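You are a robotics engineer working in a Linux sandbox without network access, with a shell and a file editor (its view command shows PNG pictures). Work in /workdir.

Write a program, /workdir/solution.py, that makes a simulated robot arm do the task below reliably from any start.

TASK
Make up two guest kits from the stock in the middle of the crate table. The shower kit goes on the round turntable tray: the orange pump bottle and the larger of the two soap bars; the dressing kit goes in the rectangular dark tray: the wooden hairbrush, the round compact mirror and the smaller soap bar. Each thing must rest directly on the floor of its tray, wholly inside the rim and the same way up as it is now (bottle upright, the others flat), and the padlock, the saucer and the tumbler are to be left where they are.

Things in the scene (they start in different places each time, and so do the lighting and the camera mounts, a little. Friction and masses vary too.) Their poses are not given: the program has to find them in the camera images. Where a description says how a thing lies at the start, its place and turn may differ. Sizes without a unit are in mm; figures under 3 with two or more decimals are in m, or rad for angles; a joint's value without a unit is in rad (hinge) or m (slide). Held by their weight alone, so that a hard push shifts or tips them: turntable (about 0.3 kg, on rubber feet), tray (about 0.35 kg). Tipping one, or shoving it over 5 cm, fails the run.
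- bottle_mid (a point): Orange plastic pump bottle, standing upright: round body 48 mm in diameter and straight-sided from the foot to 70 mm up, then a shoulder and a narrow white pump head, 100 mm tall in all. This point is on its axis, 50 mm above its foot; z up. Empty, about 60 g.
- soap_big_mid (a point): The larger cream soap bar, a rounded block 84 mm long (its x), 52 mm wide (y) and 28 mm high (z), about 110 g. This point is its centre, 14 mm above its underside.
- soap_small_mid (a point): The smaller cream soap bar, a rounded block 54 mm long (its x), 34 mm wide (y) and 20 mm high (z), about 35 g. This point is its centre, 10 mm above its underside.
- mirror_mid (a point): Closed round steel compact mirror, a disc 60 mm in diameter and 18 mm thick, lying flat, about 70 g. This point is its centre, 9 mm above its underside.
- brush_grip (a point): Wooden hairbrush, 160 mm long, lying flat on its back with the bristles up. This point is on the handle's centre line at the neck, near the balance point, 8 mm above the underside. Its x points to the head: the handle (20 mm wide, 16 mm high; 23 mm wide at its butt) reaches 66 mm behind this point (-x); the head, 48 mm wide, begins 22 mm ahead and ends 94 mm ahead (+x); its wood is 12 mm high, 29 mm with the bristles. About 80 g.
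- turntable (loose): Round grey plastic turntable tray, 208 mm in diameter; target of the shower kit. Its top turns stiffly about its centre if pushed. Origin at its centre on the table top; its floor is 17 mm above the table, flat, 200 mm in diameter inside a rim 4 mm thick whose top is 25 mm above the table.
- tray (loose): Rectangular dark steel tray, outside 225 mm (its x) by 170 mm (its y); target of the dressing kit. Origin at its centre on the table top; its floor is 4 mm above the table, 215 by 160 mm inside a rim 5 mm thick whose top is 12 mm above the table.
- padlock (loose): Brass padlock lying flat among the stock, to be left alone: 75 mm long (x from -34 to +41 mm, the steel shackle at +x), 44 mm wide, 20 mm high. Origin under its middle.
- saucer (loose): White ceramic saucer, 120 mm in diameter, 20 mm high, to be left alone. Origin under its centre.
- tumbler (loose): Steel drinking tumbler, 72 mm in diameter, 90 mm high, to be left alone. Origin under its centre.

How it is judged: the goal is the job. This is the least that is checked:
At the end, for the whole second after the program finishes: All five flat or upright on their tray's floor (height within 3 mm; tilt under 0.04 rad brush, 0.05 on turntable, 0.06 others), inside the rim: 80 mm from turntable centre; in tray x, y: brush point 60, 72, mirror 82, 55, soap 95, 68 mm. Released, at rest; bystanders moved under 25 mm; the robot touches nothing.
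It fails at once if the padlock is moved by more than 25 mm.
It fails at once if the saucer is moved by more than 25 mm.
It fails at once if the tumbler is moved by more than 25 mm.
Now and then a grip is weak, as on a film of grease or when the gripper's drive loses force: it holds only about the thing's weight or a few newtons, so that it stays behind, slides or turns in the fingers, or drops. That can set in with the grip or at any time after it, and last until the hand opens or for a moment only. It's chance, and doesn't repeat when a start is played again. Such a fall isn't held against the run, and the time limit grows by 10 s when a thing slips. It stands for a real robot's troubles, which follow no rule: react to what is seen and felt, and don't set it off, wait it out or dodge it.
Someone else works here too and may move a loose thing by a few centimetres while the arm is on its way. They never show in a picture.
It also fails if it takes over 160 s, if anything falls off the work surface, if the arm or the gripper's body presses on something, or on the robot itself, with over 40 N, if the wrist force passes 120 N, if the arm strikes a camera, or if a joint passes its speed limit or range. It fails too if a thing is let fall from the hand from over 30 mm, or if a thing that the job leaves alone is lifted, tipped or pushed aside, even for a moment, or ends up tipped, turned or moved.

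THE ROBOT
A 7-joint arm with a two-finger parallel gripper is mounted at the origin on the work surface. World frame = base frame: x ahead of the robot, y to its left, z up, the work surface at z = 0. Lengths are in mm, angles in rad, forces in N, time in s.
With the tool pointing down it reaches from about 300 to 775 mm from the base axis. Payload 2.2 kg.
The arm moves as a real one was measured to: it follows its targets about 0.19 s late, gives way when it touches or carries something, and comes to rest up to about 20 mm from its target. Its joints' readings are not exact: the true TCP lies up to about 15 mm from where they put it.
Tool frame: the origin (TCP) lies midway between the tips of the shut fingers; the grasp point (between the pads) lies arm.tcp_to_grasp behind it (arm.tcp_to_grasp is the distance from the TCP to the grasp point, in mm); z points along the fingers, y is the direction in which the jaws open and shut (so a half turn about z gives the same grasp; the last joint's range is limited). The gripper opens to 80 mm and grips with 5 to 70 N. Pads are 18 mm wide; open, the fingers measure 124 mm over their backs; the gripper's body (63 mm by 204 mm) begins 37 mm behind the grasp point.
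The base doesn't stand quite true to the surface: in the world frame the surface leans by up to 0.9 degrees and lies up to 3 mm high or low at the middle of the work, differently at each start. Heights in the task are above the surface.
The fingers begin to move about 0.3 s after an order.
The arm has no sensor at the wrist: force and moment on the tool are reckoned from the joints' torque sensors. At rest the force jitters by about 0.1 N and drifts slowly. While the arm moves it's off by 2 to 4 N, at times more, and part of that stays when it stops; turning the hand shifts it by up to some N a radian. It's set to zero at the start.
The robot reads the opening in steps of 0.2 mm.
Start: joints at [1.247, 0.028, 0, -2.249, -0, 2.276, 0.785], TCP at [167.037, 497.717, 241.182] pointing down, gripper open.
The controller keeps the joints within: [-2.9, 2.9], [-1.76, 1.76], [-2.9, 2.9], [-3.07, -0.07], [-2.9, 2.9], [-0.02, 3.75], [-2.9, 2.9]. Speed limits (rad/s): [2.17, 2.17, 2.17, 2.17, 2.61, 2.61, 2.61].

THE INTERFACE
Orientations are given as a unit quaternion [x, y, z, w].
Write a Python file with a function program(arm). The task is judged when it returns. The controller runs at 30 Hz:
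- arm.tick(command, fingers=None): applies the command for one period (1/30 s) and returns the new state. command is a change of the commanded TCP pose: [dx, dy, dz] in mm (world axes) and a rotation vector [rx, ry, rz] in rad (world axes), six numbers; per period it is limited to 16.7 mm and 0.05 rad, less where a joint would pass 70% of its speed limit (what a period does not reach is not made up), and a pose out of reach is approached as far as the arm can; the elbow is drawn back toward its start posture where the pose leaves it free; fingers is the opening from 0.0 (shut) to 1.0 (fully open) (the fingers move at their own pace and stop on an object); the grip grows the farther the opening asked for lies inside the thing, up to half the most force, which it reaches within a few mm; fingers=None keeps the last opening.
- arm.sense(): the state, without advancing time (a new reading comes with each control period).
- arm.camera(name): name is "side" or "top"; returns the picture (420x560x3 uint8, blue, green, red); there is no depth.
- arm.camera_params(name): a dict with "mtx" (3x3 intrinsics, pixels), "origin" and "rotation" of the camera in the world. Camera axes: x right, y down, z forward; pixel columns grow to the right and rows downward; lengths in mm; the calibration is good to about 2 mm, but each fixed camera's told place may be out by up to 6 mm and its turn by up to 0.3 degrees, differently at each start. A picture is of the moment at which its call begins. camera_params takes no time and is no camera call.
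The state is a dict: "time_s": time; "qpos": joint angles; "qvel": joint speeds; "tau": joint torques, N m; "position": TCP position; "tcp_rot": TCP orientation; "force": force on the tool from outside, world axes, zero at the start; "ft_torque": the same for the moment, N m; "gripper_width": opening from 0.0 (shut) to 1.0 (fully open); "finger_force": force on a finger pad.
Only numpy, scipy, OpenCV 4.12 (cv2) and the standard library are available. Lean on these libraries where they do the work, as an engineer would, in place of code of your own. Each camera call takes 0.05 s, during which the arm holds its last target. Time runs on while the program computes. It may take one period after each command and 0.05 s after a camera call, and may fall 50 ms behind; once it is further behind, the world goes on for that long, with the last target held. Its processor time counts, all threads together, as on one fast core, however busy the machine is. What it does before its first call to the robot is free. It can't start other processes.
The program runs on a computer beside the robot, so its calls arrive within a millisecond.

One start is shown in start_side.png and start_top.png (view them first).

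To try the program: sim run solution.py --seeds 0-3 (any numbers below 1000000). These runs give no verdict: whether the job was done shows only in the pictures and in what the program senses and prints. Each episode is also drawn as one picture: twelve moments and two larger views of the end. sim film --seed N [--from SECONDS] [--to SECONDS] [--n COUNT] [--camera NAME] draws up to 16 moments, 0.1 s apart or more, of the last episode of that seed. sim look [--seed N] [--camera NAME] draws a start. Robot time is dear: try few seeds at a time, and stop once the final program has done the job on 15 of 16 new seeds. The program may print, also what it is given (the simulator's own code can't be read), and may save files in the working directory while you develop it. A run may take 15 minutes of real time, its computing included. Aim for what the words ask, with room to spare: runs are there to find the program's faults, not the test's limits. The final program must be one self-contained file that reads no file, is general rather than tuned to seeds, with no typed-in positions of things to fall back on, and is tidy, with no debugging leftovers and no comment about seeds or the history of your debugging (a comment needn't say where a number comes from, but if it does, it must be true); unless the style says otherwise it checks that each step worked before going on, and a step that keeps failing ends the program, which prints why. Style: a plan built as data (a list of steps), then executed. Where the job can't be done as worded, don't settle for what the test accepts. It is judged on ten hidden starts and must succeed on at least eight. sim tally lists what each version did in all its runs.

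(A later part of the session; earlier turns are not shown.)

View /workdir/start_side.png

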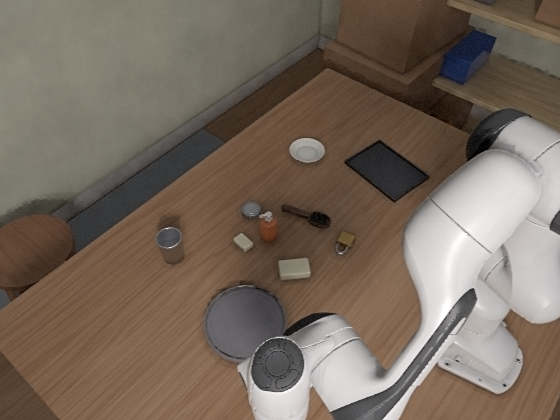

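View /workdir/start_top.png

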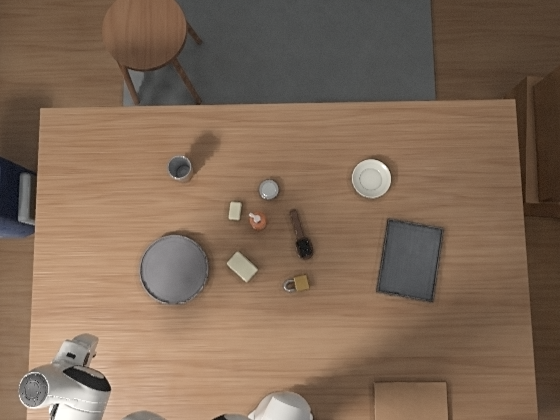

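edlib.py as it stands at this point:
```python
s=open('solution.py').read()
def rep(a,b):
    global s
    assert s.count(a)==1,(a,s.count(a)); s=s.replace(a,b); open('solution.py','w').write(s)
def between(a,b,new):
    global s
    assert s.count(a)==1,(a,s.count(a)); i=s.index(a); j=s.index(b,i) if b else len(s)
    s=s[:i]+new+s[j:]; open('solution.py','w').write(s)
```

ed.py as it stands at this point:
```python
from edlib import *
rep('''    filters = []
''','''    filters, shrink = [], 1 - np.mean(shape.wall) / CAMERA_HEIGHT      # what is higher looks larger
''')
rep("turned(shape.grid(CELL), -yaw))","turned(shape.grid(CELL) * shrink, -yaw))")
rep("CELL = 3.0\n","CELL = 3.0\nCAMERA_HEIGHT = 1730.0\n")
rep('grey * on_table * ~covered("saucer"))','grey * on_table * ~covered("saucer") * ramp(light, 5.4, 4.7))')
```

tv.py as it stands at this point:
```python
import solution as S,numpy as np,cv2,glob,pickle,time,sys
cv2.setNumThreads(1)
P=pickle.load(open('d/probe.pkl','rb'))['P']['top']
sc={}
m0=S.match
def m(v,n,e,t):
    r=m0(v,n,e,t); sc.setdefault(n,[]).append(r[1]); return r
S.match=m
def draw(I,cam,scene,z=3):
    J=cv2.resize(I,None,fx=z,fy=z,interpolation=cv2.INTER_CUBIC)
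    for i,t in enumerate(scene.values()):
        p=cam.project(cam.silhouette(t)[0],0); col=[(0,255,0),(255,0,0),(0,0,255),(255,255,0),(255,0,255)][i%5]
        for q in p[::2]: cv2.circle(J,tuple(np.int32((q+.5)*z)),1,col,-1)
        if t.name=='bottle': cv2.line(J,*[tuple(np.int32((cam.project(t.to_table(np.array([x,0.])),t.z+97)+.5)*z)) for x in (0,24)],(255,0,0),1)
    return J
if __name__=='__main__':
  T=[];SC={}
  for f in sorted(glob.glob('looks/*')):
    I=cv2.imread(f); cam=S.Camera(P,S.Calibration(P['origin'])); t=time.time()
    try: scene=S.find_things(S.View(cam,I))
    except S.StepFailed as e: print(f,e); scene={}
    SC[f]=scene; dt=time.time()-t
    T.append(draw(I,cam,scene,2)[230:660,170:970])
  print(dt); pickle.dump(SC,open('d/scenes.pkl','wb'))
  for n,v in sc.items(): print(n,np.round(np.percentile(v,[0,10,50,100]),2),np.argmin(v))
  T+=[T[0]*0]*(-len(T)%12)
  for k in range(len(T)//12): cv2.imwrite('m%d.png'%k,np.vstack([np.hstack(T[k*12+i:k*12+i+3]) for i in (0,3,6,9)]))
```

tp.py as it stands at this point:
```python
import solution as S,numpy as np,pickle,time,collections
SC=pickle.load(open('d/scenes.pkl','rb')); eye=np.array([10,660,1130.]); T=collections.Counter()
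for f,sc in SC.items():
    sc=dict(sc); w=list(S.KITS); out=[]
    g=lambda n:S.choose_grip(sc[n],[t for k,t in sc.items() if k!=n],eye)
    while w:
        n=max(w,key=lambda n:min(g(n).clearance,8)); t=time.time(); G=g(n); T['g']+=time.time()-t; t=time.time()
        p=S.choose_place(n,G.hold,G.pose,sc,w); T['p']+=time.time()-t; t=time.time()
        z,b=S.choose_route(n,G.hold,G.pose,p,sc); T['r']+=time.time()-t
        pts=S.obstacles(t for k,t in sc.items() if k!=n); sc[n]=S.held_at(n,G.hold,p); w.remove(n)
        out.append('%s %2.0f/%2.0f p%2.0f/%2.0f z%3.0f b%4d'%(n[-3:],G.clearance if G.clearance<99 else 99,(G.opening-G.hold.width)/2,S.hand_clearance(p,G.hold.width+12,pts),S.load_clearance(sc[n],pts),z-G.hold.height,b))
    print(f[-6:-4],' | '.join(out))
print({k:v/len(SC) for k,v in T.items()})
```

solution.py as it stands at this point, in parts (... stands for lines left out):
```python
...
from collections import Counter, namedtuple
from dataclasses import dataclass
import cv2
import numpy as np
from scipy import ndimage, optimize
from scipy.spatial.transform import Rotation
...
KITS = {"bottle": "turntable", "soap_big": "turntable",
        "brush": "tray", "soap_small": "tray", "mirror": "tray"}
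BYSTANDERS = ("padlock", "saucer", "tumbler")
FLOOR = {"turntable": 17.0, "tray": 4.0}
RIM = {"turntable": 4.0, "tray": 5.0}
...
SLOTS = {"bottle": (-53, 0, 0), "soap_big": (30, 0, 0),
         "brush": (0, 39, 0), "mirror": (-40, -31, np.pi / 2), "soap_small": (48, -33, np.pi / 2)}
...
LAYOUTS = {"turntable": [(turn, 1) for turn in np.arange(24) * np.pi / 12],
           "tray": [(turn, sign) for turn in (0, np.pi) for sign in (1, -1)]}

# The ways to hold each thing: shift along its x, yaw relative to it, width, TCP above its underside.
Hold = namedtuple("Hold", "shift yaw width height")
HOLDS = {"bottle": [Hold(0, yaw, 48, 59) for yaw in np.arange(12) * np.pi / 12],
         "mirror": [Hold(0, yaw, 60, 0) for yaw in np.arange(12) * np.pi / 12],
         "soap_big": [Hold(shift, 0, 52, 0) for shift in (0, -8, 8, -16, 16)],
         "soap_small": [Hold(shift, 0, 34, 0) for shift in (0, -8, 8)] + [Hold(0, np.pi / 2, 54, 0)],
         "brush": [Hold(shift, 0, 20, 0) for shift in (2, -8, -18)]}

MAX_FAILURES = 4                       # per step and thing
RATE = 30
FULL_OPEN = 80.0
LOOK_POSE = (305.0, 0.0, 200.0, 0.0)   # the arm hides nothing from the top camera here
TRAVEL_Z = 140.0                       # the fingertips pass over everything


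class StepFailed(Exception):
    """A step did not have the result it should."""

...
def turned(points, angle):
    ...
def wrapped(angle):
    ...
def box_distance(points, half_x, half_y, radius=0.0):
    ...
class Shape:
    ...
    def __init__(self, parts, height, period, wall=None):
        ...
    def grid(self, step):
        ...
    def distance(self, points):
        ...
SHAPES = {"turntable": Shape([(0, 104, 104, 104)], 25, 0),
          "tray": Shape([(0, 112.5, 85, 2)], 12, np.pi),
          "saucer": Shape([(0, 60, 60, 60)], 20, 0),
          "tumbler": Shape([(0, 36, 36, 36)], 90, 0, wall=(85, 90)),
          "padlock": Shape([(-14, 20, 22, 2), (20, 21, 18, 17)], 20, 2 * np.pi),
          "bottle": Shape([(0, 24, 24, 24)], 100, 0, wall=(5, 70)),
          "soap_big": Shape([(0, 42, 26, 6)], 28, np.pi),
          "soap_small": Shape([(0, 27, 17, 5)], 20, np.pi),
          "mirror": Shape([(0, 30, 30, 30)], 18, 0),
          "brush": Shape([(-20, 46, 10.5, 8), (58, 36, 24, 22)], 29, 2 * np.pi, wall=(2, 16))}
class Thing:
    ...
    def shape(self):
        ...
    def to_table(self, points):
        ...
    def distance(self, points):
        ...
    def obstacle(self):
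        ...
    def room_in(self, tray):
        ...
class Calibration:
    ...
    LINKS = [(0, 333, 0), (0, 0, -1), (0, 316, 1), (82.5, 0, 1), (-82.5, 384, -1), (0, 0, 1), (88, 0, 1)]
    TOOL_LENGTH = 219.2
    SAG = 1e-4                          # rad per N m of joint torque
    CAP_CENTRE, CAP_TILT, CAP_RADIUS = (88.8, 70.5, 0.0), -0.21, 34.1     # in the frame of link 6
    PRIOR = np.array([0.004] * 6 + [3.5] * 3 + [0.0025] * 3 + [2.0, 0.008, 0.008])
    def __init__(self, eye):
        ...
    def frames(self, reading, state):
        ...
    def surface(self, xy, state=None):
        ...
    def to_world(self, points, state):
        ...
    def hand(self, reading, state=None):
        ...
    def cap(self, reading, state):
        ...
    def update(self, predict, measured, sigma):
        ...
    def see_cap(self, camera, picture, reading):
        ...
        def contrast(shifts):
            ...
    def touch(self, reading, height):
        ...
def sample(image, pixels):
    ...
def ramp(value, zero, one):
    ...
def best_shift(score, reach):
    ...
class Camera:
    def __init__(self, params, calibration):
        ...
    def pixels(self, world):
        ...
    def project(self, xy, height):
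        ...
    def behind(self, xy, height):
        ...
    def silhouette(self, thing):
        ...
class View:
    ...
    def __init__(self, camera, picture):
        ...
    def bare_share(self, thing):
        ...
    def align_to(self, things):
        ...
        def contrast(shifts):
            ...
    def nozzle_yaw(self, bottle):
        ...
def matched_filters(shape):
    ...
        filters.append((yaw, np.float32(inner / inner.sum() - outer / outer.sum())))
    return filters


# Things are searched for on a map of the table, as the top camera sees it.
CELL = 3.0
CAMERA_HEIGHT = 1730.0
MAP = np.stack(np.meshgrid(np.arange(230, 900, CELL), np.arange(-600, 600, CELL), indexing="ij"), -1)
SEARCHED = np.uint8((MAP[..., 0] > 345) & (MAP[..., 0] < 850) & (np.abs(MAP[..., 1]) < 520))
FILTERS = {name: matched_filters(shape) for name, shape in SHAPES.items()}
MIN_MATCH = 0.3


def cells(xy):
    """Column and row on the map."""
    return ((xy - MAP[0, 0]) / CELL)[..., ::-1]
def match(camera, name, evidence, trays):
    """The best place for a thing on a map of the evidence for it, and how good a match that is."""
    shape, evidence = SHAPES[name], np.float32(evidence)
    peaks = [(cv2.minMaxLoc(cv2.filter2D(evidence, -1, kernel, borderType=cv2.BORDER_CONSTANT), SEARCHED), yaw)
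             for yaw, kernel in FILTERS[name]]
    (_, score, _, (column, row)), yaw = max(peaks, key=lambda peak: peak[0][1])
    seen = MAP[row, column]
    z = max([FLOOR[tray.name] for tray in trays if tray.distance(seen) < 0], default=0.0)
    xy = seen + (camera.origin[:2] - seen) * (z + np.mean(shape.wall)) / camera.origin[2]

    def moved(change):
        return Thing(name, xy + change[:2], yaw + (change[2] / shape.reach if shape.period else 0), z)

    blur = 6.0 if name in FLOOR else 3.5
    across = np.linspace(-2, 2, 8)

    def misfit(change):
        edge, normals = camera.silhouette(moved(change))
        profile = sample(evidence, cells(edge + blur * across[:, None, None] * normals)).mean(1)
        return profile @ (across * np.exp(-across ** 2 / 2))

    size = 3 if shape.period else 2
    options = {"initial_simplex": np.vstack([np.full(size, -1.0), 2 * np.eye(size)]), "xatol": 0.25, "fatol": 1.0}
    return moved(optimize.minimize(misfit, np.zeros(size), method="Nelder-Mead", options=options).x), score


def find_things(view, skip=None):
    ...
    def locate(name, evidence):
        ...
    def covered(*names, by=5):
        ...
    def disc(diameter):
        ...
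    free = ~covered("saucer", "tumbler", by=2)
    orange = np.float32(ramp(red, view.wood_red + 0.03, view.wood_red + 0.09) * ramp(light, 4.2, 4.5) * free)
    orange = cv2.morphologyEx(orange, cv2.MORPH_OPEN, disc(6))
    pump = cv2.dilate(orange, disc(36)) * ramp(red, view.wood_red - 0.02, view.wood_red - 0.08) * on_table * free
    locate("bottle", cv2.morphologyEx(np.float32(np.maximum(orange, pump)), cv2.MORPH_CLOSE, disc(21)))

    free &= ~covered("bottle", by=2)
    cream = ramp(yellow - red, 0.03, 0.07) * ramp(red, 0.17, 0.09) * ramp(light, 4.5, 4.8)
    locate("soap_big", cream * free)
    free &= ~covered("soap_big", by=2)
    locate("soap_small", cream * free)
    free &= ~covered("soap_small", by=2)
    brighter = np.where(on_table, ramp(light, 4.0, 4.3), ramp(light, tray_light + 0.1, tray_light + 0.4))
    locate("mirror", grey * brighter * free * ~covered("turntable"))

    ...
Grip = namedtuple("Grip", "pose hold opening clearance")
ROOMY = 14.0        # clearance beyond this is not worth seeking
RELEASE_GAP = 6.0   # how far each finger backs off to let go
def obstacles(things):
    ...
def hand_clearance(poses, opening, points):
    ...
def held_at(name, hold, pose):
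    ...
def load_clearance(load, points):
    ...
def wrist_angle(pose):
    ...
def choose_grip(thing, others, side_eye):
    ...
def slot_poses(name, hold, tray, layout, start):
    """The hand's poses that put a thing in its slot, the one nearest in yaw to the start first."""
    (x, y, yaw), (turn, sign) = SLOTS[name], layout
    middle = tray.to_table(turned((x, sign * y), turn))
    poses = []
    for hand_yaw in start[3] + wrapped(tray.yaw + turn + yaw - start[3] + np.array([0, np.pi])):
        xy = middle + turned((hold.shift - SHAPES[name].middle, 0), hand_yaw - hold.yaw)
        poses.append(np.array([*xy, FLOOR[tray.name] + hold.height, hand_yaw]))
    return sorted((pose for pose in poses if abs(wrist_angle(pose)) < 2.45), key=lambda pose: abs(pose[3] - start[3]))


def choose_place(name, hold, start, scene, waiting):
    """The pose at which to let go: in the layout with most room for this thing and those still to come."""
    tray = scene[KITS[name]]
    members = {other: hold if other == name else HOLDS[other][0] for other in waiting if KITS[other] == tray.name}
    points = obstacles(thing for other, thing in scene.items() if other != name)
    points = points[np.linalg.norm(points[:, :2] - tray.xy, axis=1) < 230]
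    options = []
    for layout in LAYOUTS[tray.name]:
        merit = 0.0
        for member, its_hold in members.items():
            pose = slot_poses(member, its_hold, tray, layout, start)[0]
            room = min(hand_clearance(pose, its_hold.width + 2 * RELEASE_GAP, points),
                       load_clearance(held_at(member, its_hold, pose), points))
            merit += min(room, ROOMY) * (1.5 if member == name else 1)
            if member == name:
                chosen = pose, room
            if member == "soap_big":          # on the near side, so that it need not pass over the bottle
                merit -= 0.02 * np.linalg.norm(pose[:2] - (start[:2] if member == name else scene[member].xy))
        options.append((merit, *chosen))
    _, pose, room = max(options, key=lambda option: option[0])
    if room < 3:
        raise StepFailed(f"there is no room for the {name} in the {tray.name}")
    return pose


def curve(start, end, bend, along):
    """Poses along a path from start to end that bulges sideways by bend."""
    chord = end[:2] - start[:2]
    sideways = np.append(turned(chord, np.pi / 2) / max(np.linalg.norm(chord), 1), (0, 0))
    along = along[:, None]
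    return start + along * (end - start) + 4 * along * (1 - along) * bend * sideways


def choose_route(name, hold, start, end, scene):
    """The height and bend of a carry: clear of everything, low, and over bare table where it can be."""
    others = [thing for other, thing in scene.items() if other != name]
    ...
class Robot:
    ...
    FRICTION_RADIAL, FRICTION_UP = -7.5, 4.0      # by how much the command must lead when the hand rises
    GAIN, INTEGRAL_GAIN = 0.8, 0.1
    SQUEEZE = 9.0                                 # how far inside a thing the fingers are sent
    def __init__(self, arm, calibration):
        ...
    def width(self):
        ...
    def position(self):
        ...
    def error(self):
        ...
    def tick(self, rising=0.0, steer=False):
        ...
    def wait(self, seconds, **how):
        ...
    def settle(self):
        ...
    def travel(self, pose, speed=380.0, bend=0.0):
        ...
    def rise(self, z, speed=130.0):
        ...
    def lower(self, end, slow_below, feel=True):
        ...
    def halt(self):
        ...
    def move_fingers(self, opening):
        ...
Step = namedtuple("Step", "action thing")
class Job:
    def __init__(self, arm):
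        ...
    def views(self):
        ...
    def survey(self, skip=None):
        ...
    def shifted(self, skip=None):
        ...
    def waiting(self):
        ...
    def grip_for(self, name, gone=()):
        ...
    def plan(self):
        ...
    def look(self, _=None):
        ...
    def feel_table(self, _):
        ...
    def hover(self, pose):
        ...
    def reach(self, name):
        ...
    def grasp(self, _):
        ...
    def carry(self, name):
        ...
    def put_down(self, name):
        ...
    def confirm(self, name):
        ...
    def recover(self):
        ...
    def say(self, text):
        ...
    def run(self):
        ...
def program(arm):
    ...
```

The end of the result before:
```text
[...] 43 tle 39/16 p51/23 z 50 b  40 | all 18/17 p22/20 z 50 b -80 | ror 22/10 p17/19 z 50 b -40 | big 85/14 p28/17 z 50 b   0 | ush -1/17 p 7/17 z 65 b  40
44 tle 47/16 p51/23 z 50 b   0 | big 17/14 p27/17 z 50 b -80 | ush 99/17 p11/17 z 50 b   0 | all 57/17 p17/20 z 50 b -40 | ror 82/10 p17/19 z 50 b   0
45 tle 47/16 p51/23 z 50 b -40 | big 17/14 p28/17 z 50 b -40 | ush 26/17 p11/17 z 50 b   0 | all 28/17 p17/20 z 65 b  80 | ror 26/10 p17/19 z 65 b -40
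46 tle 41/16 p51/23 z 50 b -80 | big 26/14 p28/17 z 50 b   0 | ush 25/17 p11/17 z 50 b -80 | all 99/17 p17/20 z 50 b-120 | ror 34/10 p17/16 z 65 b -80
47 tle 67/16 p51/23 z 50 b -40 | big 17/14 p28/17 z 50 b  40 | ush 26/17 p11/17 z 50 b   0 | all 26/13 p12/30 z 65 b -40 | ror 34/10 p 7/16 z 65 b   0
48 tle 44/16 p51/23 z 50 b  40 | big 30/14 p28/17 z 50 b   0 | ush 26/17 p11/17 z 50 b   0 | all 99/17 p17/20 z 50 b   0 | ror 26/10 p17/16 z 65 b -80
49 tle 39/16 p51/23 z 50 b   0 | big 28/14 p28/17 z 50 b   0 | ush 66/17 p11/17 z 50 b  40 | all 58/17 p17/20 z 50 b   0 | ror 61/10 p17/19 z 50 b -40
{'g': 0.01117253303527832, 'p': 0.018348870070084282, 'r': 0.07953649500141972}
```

```bash
cd /workdir; for s in $(seq 50 199); do f=$(sim look --seed $s --camera top | awk '{print $2}'); mv $f looks/u$(printf %03d $s).png; done
cat > ed.py <<'E'
from edlib import *
rep("(0, -8, 8, -16, 16)]","(0, -8, 8, -16, 16, -26, 26)]")
rep('[Hold(shift, 0, 20, 0) for shift in (2, -8, -18)]}','[Hold(shift, 0, 20, 0) for shift in (2, 8, -8, -18, -30, -42)]\n         + [Hold(shift, 0, 48, 0) for shift in (52, 64)]}')
E
python3 ed.py; python3 tv.py; sed -i 's/f\[-6:-4\]/f[-7:-4]/' tp.py; python3 tp.py > tp.txt; grep -E '(tle|big|ush|all|ror) +(-[0-9]+|[0-6])/' tp.txt; echo;  grep -E 'p *(-[0-9]+|[0-5])/|Error|Fail' tp.txt; wc -l tp.txt
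```

```text
looks/u060.png the saucer is not to be seen
looks/u093.png the padlock is not to be seen
looks/u134.png the mirror is not to be seen
looks/u159.png the padlock is not to be seen
looks/u180.png the padlock is not to be seen
0.5526931285858154
turntable [0.79 0.87 0.91 0.95] 151
tray [0.67 0.74 0.79 0.89] 67
saucer [0.3  0.94 0.96 0.99] 56
tumbler [0.33 0.77 0.84 0.93] 129
bottle [0.49 0.53 0.61 0.81] 165
soap_big [0.71 0.87 0.92 0.98] 130
soap_small [0.56 0.77 0.88 0.97] 130
mirror [0.26 0.89 0.91 0.96] 129
brush [0.37 0.56 0.62 0.75] 171
padlock [0.05 0.77 0.85 0.91] 174

2 tp.txt
Traceback (most recent call last):
  File "/workdir/tp.py", line 8, in <module>
    p=S.choose_place(n,G.hold,G.pose,sc,w); T['p']+=time.time()-t; t=time.time()
  File "/workdir/solution.py", line 521, in choose_place
    raise StepFailed(f"there is no room for the {name} in the {tray.name}")
solution.StepFailed: there is no room for the brush in the tray
```

```bash
cd /workdir; cat > tv2.py <<'E'
import tv,sys,solution as S,cv2,numpy as np
S.MIN_MATCH=0; T=[]
for f in sys.argv[1:]:
    I=cv2.imread('looks/%s.png'%f); cam=S.Camera(tv.P,S.Calibration(tv.P['origin'])); tv.sc.clear()
    T.append(tv.draw(I,cam,S.find_things(S.View(cam,I)),2)[190:660,170:970]); print(f,{k:round(v[0],2) for k,v in tv.sc.items()})
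T+=[T[0]*0]*(-len(T)%3)
cv2.imwrite('m.png',np.vstack([np.hstack(T[i:i+3]) for i in range(0,len(T),3)]))
E
python3 tv2.py u060 u093 u134 u159 u180 u135 u177 u071 u136
```

View /workdir/m.png

```text
u060 {'turntable': 0.93, 'tray': 0.82, 'saucer': 0.3, 'tumbler': 0.89, 'bottle': 0.81, 'soap_big': 0.37, 'soap_small': 0.04, 'mirror': 0.92, 'brush': 0.64, 'padlock': 0.87}
u093 {'turntable': 0.91, 'tray': 0.78, 'saucer': 0.96, 'tumbler': 0.81, 'bottle': 0.65, 'soap_big': 0.93, 'soap_small': 0.89, 'mirror': 0.91, 'brush': 0.6, 'padlock': 0.29}
u134 {'turntable': 0.92, 'tray': 0.77, 'saucer': 0.97, 'tumbler': 0.33, 'bottle': 0.61, 'soap_big': 0.96, 'soap_small': 0.92, 'mirror': 0.26, 'brush': 0.6, 'padlock': 0.81}
u159 {'turntable': 0.92, 'tray': 0.82, 'saucer': 0.94, 'tumbler': 0.83, 'bottle': 0.62, 'soap_big': 0.85, 'soap_small': 0.75, 'mirror': 0.87, 'brush': 0.67, 'padlock': 0.24}
u180 {'turntable': 0.9, 'tray': 0.84, 'saucer': 0.97, 'tumbler': 0.82, 'bottle': 0.63, 'soap_big': 0.94, 'soap_small': 0.92, 'mirror': 0.92, 'brush': 0.6, 'padlock': 0.05}
u135 {'turntable': 0.89, 'tray': 0.88, 'saucer': 0.96, 'tumbler': 0.82, 'bottle': 0.64, 'soap_big': 0.71, 'soap_small': 0.56, 'mirror': 0.91, 'brush': 0.66, 'padlock': 0.85}
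u177 {'turntable': 0.93, 'tray': 0.77, 'saucer': 0.94, 'tumbler': 0.7, 'bottle': 0.79, 'soap_big': 0.93, 'soap_small': 0.91, 'mirror': 0.9, 'brush': 0.37, 'padlock': 0.8}
u071 {'turntable': 0.89, 'tray': 0.67, 'saucer': 0.97, 'tumbler': 0.8, 'bottle': 0.67, 'soap_big': 0.84, 'soap_small': 0.77, 'mirror': 0.92, 'brush': 0.43, 'padlock': 0.7}
u136 {'turntable': 0.91, 'tray': 0.73, 'saucer': 0.96, 'tumbler': 0.85, 'bottle': 0.81, 'soap_big': 0.95, 'soap_small': 0.93, 'mirror': 0.92, 'brush': 0.62, 'padlock': 0.83}
```

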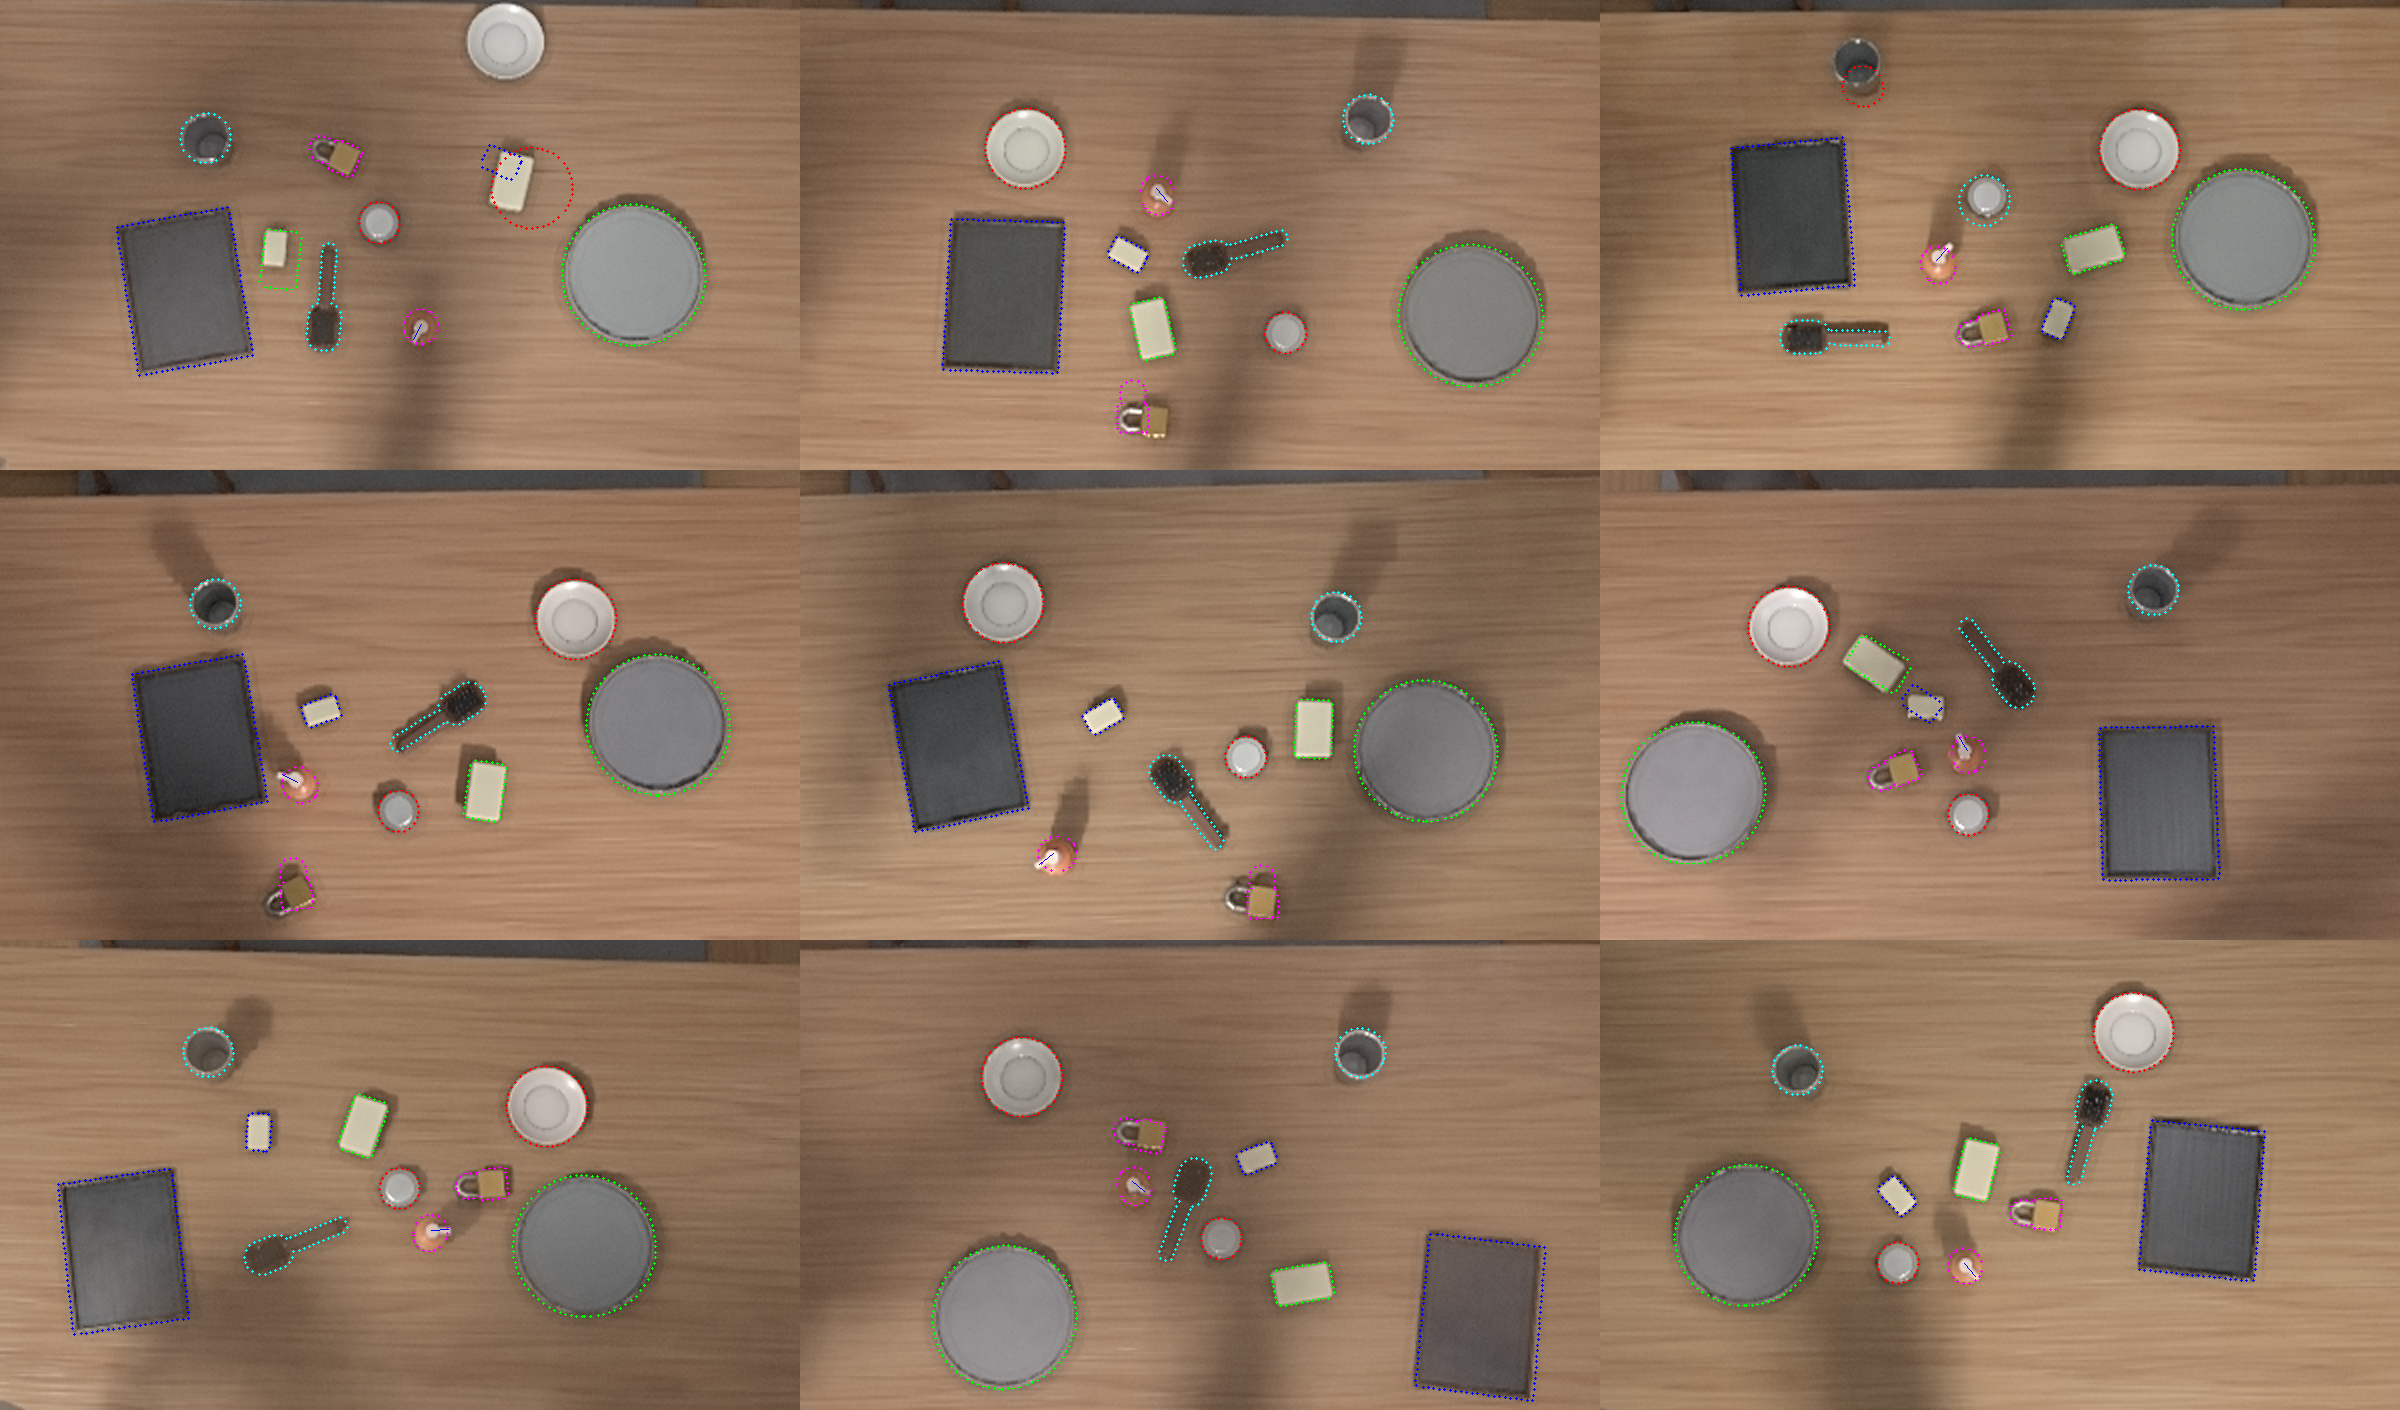

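```bash
cd /workdir; cat > ed.py <<'E'
from edlib import *
rep("LOOK_POSE = (305.0, 0.0, 200.0, 0.0) ","LOOK_POSE = (260.0, 0.0, 300.0, 0.0) ")
rep("np.arange(230, 900, CELL)","np.arange(220, 970, CELL)")
rep("SEARCHED = np.uint8((MAP[..., 0] > 345) & (MAP[..., 0] < 850) & (np.abs(MAP[..., 1]) < 520))\n","BEHIND_ARM = (MAP[..., 0] < 285) & (np.abs(MAP[..., 1]) < 200)\n")
rep("shape, evidence = SHAPES[name], np.float32(evidence)","shape, evidence = SHAPES[name], np.float32(evidence * ~BEHIND_ARM)")
rep("kernel, borderType=cv2.BORDER_CONSTANT), SEARCHED), yaw)","kernel, borderType=cv2.BORDER_REPLICATE)), yaw)")
rep('''    cream = ramp(yellow - red, 0.03, 0.07) * ramp(red, 0.17, 0.09) * ramp(light, 4.5, 4.8)
''','''    pale = ramp(red, view.wood_red - 0.03, 0.08) * ramp(light, 4.5, 4.8)
    cream = np.float32(pale * ramp(yellow - red, 0.025, 0.06))
    cream = np.where(on_table, pale * cv2.dilate(cv2.morphologyEx(cream, cv2.MORPH_OPEN, disc(12)), disc(18)), cream)
''')
between('def choose_place(','def curve(','''def choose_place(name, hold, start, scene, waiting):
    """The pose at which to let go: in the layout with most room for this thing and those still to come."""
    tray = scene[KITS[name]]
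    later = [other for other in waiting if KITS[other] == tray.name and other != name]
    points = obstacles(thing for other, thing in scene.items() if other != name)
    points = points[np.linalg.norm(points[:, :2] - tray.xy, axis=1) < 230]

    def room(member, its_hold, pose):
        return min(hand_clearance(pose, its_hold.width + 2 * RELEASE_GAP, points),
                   load_clearance(held_at(member, its_hold, pose), points), ROOMY)

    options = []
    for layout in LAYOUTS[tray.name]:
        merit = 0.0
        for member in later:
            pose = slot_poses(member, HOLDS[member][0], tray, layout, start)[0]
            merit += room(member, HOLDS[member][0], pose)
            if member == "soap_big":          # on the near side, so that it need not pass over the bottle
                merit -= 0.03 * np.linalg.norm(pose[:2] - scene[member].xy)
        for pose in slot_poses(name, hold, tray, layout, start):
            effort = abs(pose[3] - start[3]) + 0.005 * np.linalg.norm(pose[:2] - start[:2])
            options.append((merit + 1.5 * room(name, hold, pose) - effort, pose))
    slot = max(options, key=lambda option: option[0])[1]
    nudges = [np.append(turned((x, y), tray.yaw), (0, 0)) for x in range(-15, 16, 5) for y in range(-15, 16, 5)]
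    pose = slot + max(nudges, key=lambda nudge: room(name, hold, slot + nudge) - 0.2 * np.linalg.norm(nudge))
    if room(name, hold, pose) < 3:
        raise StepFailed(f"there is no room for it in the {tray.name}")
    return pose


''')
rep("""    poses = []
    for hand_yaw""","""    poses = []
    for hand_yaw""")
E
python3 ed.py; python3 tv.py; python3 - <<'E'
s=open('/workdir/tp.py').read()
s=s.replace("    while w:","    while w and sc:").replace("        p=S.choose_place(n,G.hold,G.pose,sc,w);","        try: p=S.choose_place(n,G.hold,G.pose,sc,w)\n        except S.StepFailed: out.append('Fail '+n); break\n        pass;").replace("(n[-3:],","(n[-3:]+'%+03d'%G.hold.shift,")
open('/workdir/tp.py','w').write(s)
E
python3 tp.py > tp.txt; grep -E '(tle|big|ush|all|ror)... +(-[0-9]+|[0-7])/' tp.txt; echo;  grep -E 'p *(-[0-9]+|[0-7])/|/ [0-7] z|Error|Fail' tp.txt; tail -1 tp.txt; grep -oE '(big|ush)[+-]..' tp.txt | sort | uniq -c
```

```text
0.7085187435150146
turntable [0.78 0.87 0.91 0.96] 151
tray [0.67 0.74 0.79 0.89] 67
saucer [0.9  0.94 0.96 0.99] 37
tumbler [0.69 0.77 0.84 0.93] 64
bottle [0.48 0.53 0.61 0.82] 27
soap_big [0.91 0.92 0.95 0.98] 107
soap_small [0.88 0.91 0.94 0.98] 98
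mirror [0.86 0.89 0.92 0.95] 10
brush [0.41 0.57 0.62 0.75] 75
padlock [0.63 0.78 0.85 0.9 ] 29
t23 tle+00 41/16 p51/23 z 50 b -80 | ush+08 10/11 p16/22 z 50 b  40 | all+00 28/17 p17/16 z 65 b 120 | ror+00 34/10 p17/19 z 65 b -80 | big+00  5/ 5 p26/15 z 50 b -40
t35 tle+00 43/16 p51/23 z 50 b 120 | ush+02 93/17 p16/22 z 50 b   0 | all+00 20/17 p17/16 z 65 b   0 | ror+00 26/10 p17/19 z 65 b   0 | big+26 -4/14 p19/15 z 65 b   0
086 tle+00 40/16 p51/23 z 50 b  40 | big+00 20/14 p28/17 z 50 b  40 | all+00 40/17 p22/20 z 50 b   0 | ror+00 30/10 p17/19 z 50 b -40 | ush-42  3/17 p11/16 z 65 b -80
109 tle+00 41/16 p51/23 z 50 b   0 | ush+02 40/17 p16/22 z 50 b  40 | all+00 37/17 p17/16 z 65 b-120 | ror+00 85/10 p17/19 z 65 b 120 | big+00 -12/14 p28/17 z 65 b   0

t05 tle+00 52/16 p51/23 z 50 b   0 | big+00 26/14 p26/15 z 50 b   0 | ush+52 27/16 p12/27 z 50 b  80 | all+00 26/13 p17/16 z 65 b -80 | ror+00 99/10 p 7/15 z 65 b  40
t10 tle+00 49/16 p51/23 z 50 b   0 | big+00 17/14 p26/15 z 50 b   0 | ush+02 88/17 p16/22 z 50 b   0 | all+00 26/13 p17/26 z 65 b   0 | ror+00 26/10 p 7/19 z 65 b -80
t15 tle+00 47/16 p51/23 z 50 b  80 | big+00 26/14 p26/15 z 50 b   0 | all+00 16/17 p22/20 z 50 b -40 | ror+00 30/10 p17/19 z 50 b   0 | Fail brush
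t25 tle+00 30/16 p51/23 z 50 b   0 | big+00 17/14 p26/15 z 65 b -80 | ush+02 28/17 p16/22 z 50 b   0 | all+00 25/13 p17/26 z 65 b  80 | ror+00 32/10 p 7/19 z140 b   0
t26 tle+00 78/16 p51/23 z 50 b  80 | big+00 26/14 p28/17 z 50 b   0 | ush+02 13/13 p16/22 z 50 b 120 | all+00 22/13 p17/26 z 65 b   0 | ror+00 34/10 p 7/19 z 65 b 120
t42 tle+00 47/16 p51/23 z 50 b 120 | big+00 26/14 p26/15 z 50 b   0 | ush+52 18/16 p12/27 z 50 b   0 | all+00 26/13 p17/16 z 65 b  40 | ror+00 61/10 p 7/15 z 65 b   0
t47 tle+00 67/16 p51/23 z 50 b -40 | big+00 17/14 p26/15 z 50 b  80 | ush+02 26/17 p16/22 z 50 b   0 | all+00 28/13 p17/26 z 65 b-120 | ror+00 34/10 p 7/19 z 65 b   0
056 tle+00 30/16 p41/23 z 50 b   0 | big-16 10/ 9 p23/17 z 50 b 120 | ush+02 28/17 p16/22 z 50 b -40 | all+00 36/13 p17/26 z 50 b -80 | ror+00 24/10 p 7/19 z 65 b -80
060 tle+00 76/16 p51/23 z 50 b   0 | big+00 22/14 p26/15 z 50 b   0 | ush+02 26/17 p16/22 z 50 b  40 | all+00 31/13 p17/26 z 65 b 120 | ror+00 25/10 p 7/19 z 65 b   0
075 tle+00 39/16 p51/23 z 50 b -40 | big+00 28/14 p28/17 z 50 b   0 | ush+02 99/17 p16/22 z 50 b  40 | all+00 21/13 p17/26 z 65 b -80 | ror+00 99/10 p 7/19 z 65 b   0
081 tle+00 31/16 p51/23 z 50 b  40 | big+00 20/14 p26/15 z 50 b   0 | ush+02 28/17 p16/22 z 50 b  40 | all+00 17/13 p17/26 z 65 b -40 | ror+00 99/10 p 7/19 z 65 b  40
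089 tle+00 39/16 p51/23 z 50 b -40 | big+00 17/14 p26/15 z 50 b  40 | ush+02 68/17 p16/22 z 50 b   0 | all+00 26/13 p17/26 z 65 b -80 | ror+00 21/10 p 7/19 z 65 b   0
092 tle+00 30/16 p51/23 z 50 b 120 | big+00 99/14 p26/15 z 50 b   0 | ush+02 26/17 p16/22 z 50 b -40 | all+00 26/13 p17/26 z 50 b -40 | ror+00 58/10 p 7/19 z 50 b-120
096 tle+00 39/16 p51/23 z 50 b   0 | big+00 14/14 p26/15 z 50 b   0 | ush-42 16/17 p16/22 z 50 b -80 | all+00 26/13 p17/26 z 65 b   0 | ror+00 35/10 p 7/19 z 65 b   0
098 tle+00 36/16 p51/23 z 50 b  80 | big+00 14/14 p26/15 z 50 b   0 | ush+02 46/17 p16/22 z 50 b  80 | all+00 26/13 p17/26 z 65 b   0 | ror+00 44/10 p 7/19 z 65 b 120
099 tle+00 76/16 p51/23 z 50 b   0 | big+00 21/14 p26/15 z 50 b   0 | ush+02 26/17 p16/22 z 50 b   0 | all+00  8/ 9 p17/26 z 65 b   0 | ror+00 33/10 p 7/19 z 65 b   0
101 tle+00 34/16 p51/23 z 50 b   0 | big+00  8/ 9 p26/15 z 50 b   0 | ush+02 99/17 p16/22 z 50 b   0 | all+00 26/13 p17/26 z 65 b 120 | ror+00 54/10 p 7/19 z 65 b   0
102 tle+00 30/16 p51/23 z 50 b -40 | big+00 16/14 p26/15 z 50 b   0 | ush+02 22/17 p16/22 z 50 b  80 | all+00 26/13 p17/26 z 65 b-120 | ror+00 26/10 p 7/19 z 65 b   0
105 tle+00 77/16 p51/23 z 50 b 120 | big+00 19/14 p26/15 z 50 b   0 | ush+02 60/17 p16/22 z 50 b   0 | all+00 26/13 p17/26 z 65 b-120 | ror+00 26/10 p 7/19 z 65 b   0
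119 tle+00 30/16 p51/23 z 50 b   0 | big+00 26/14 p26/15 z 50 b   0 | ush+52 21/16 p12/27 z 50 b   0 | all+00 21/17 p17/11 z 65 b  80 | ror+00 26/10 p17/15 z140 b   0
    102 big+00
      1 big+08
      6 big+26
      5 big-16
      2 big-26
     97 ush+02
      6 ush+08
      6 ush+52
      1 ush-08
      2 ush-30
      3 ush-42
Traceback (most recent call last):
  File "/workdir/tp.py", line 8, in <module>
    try: p=S.choose_place(n,G.hold,G.pose,sc,w)
           ~~~~~~~~~~~~~~^^^^^^^^^^^^^^^^^^^^^^
  File "/workdir/solution.py", line 517, in choose_place
    pose = slot_poses(member, HOLDS[member][0], tray, layout, start)[0]
           ~~~~~~~~~~~~~~~~~~~~~~~~~~~~~~~~~~~~~~~~~~~~~~~~~~~~~~~~~^^^
IndexError: list index out of range
```

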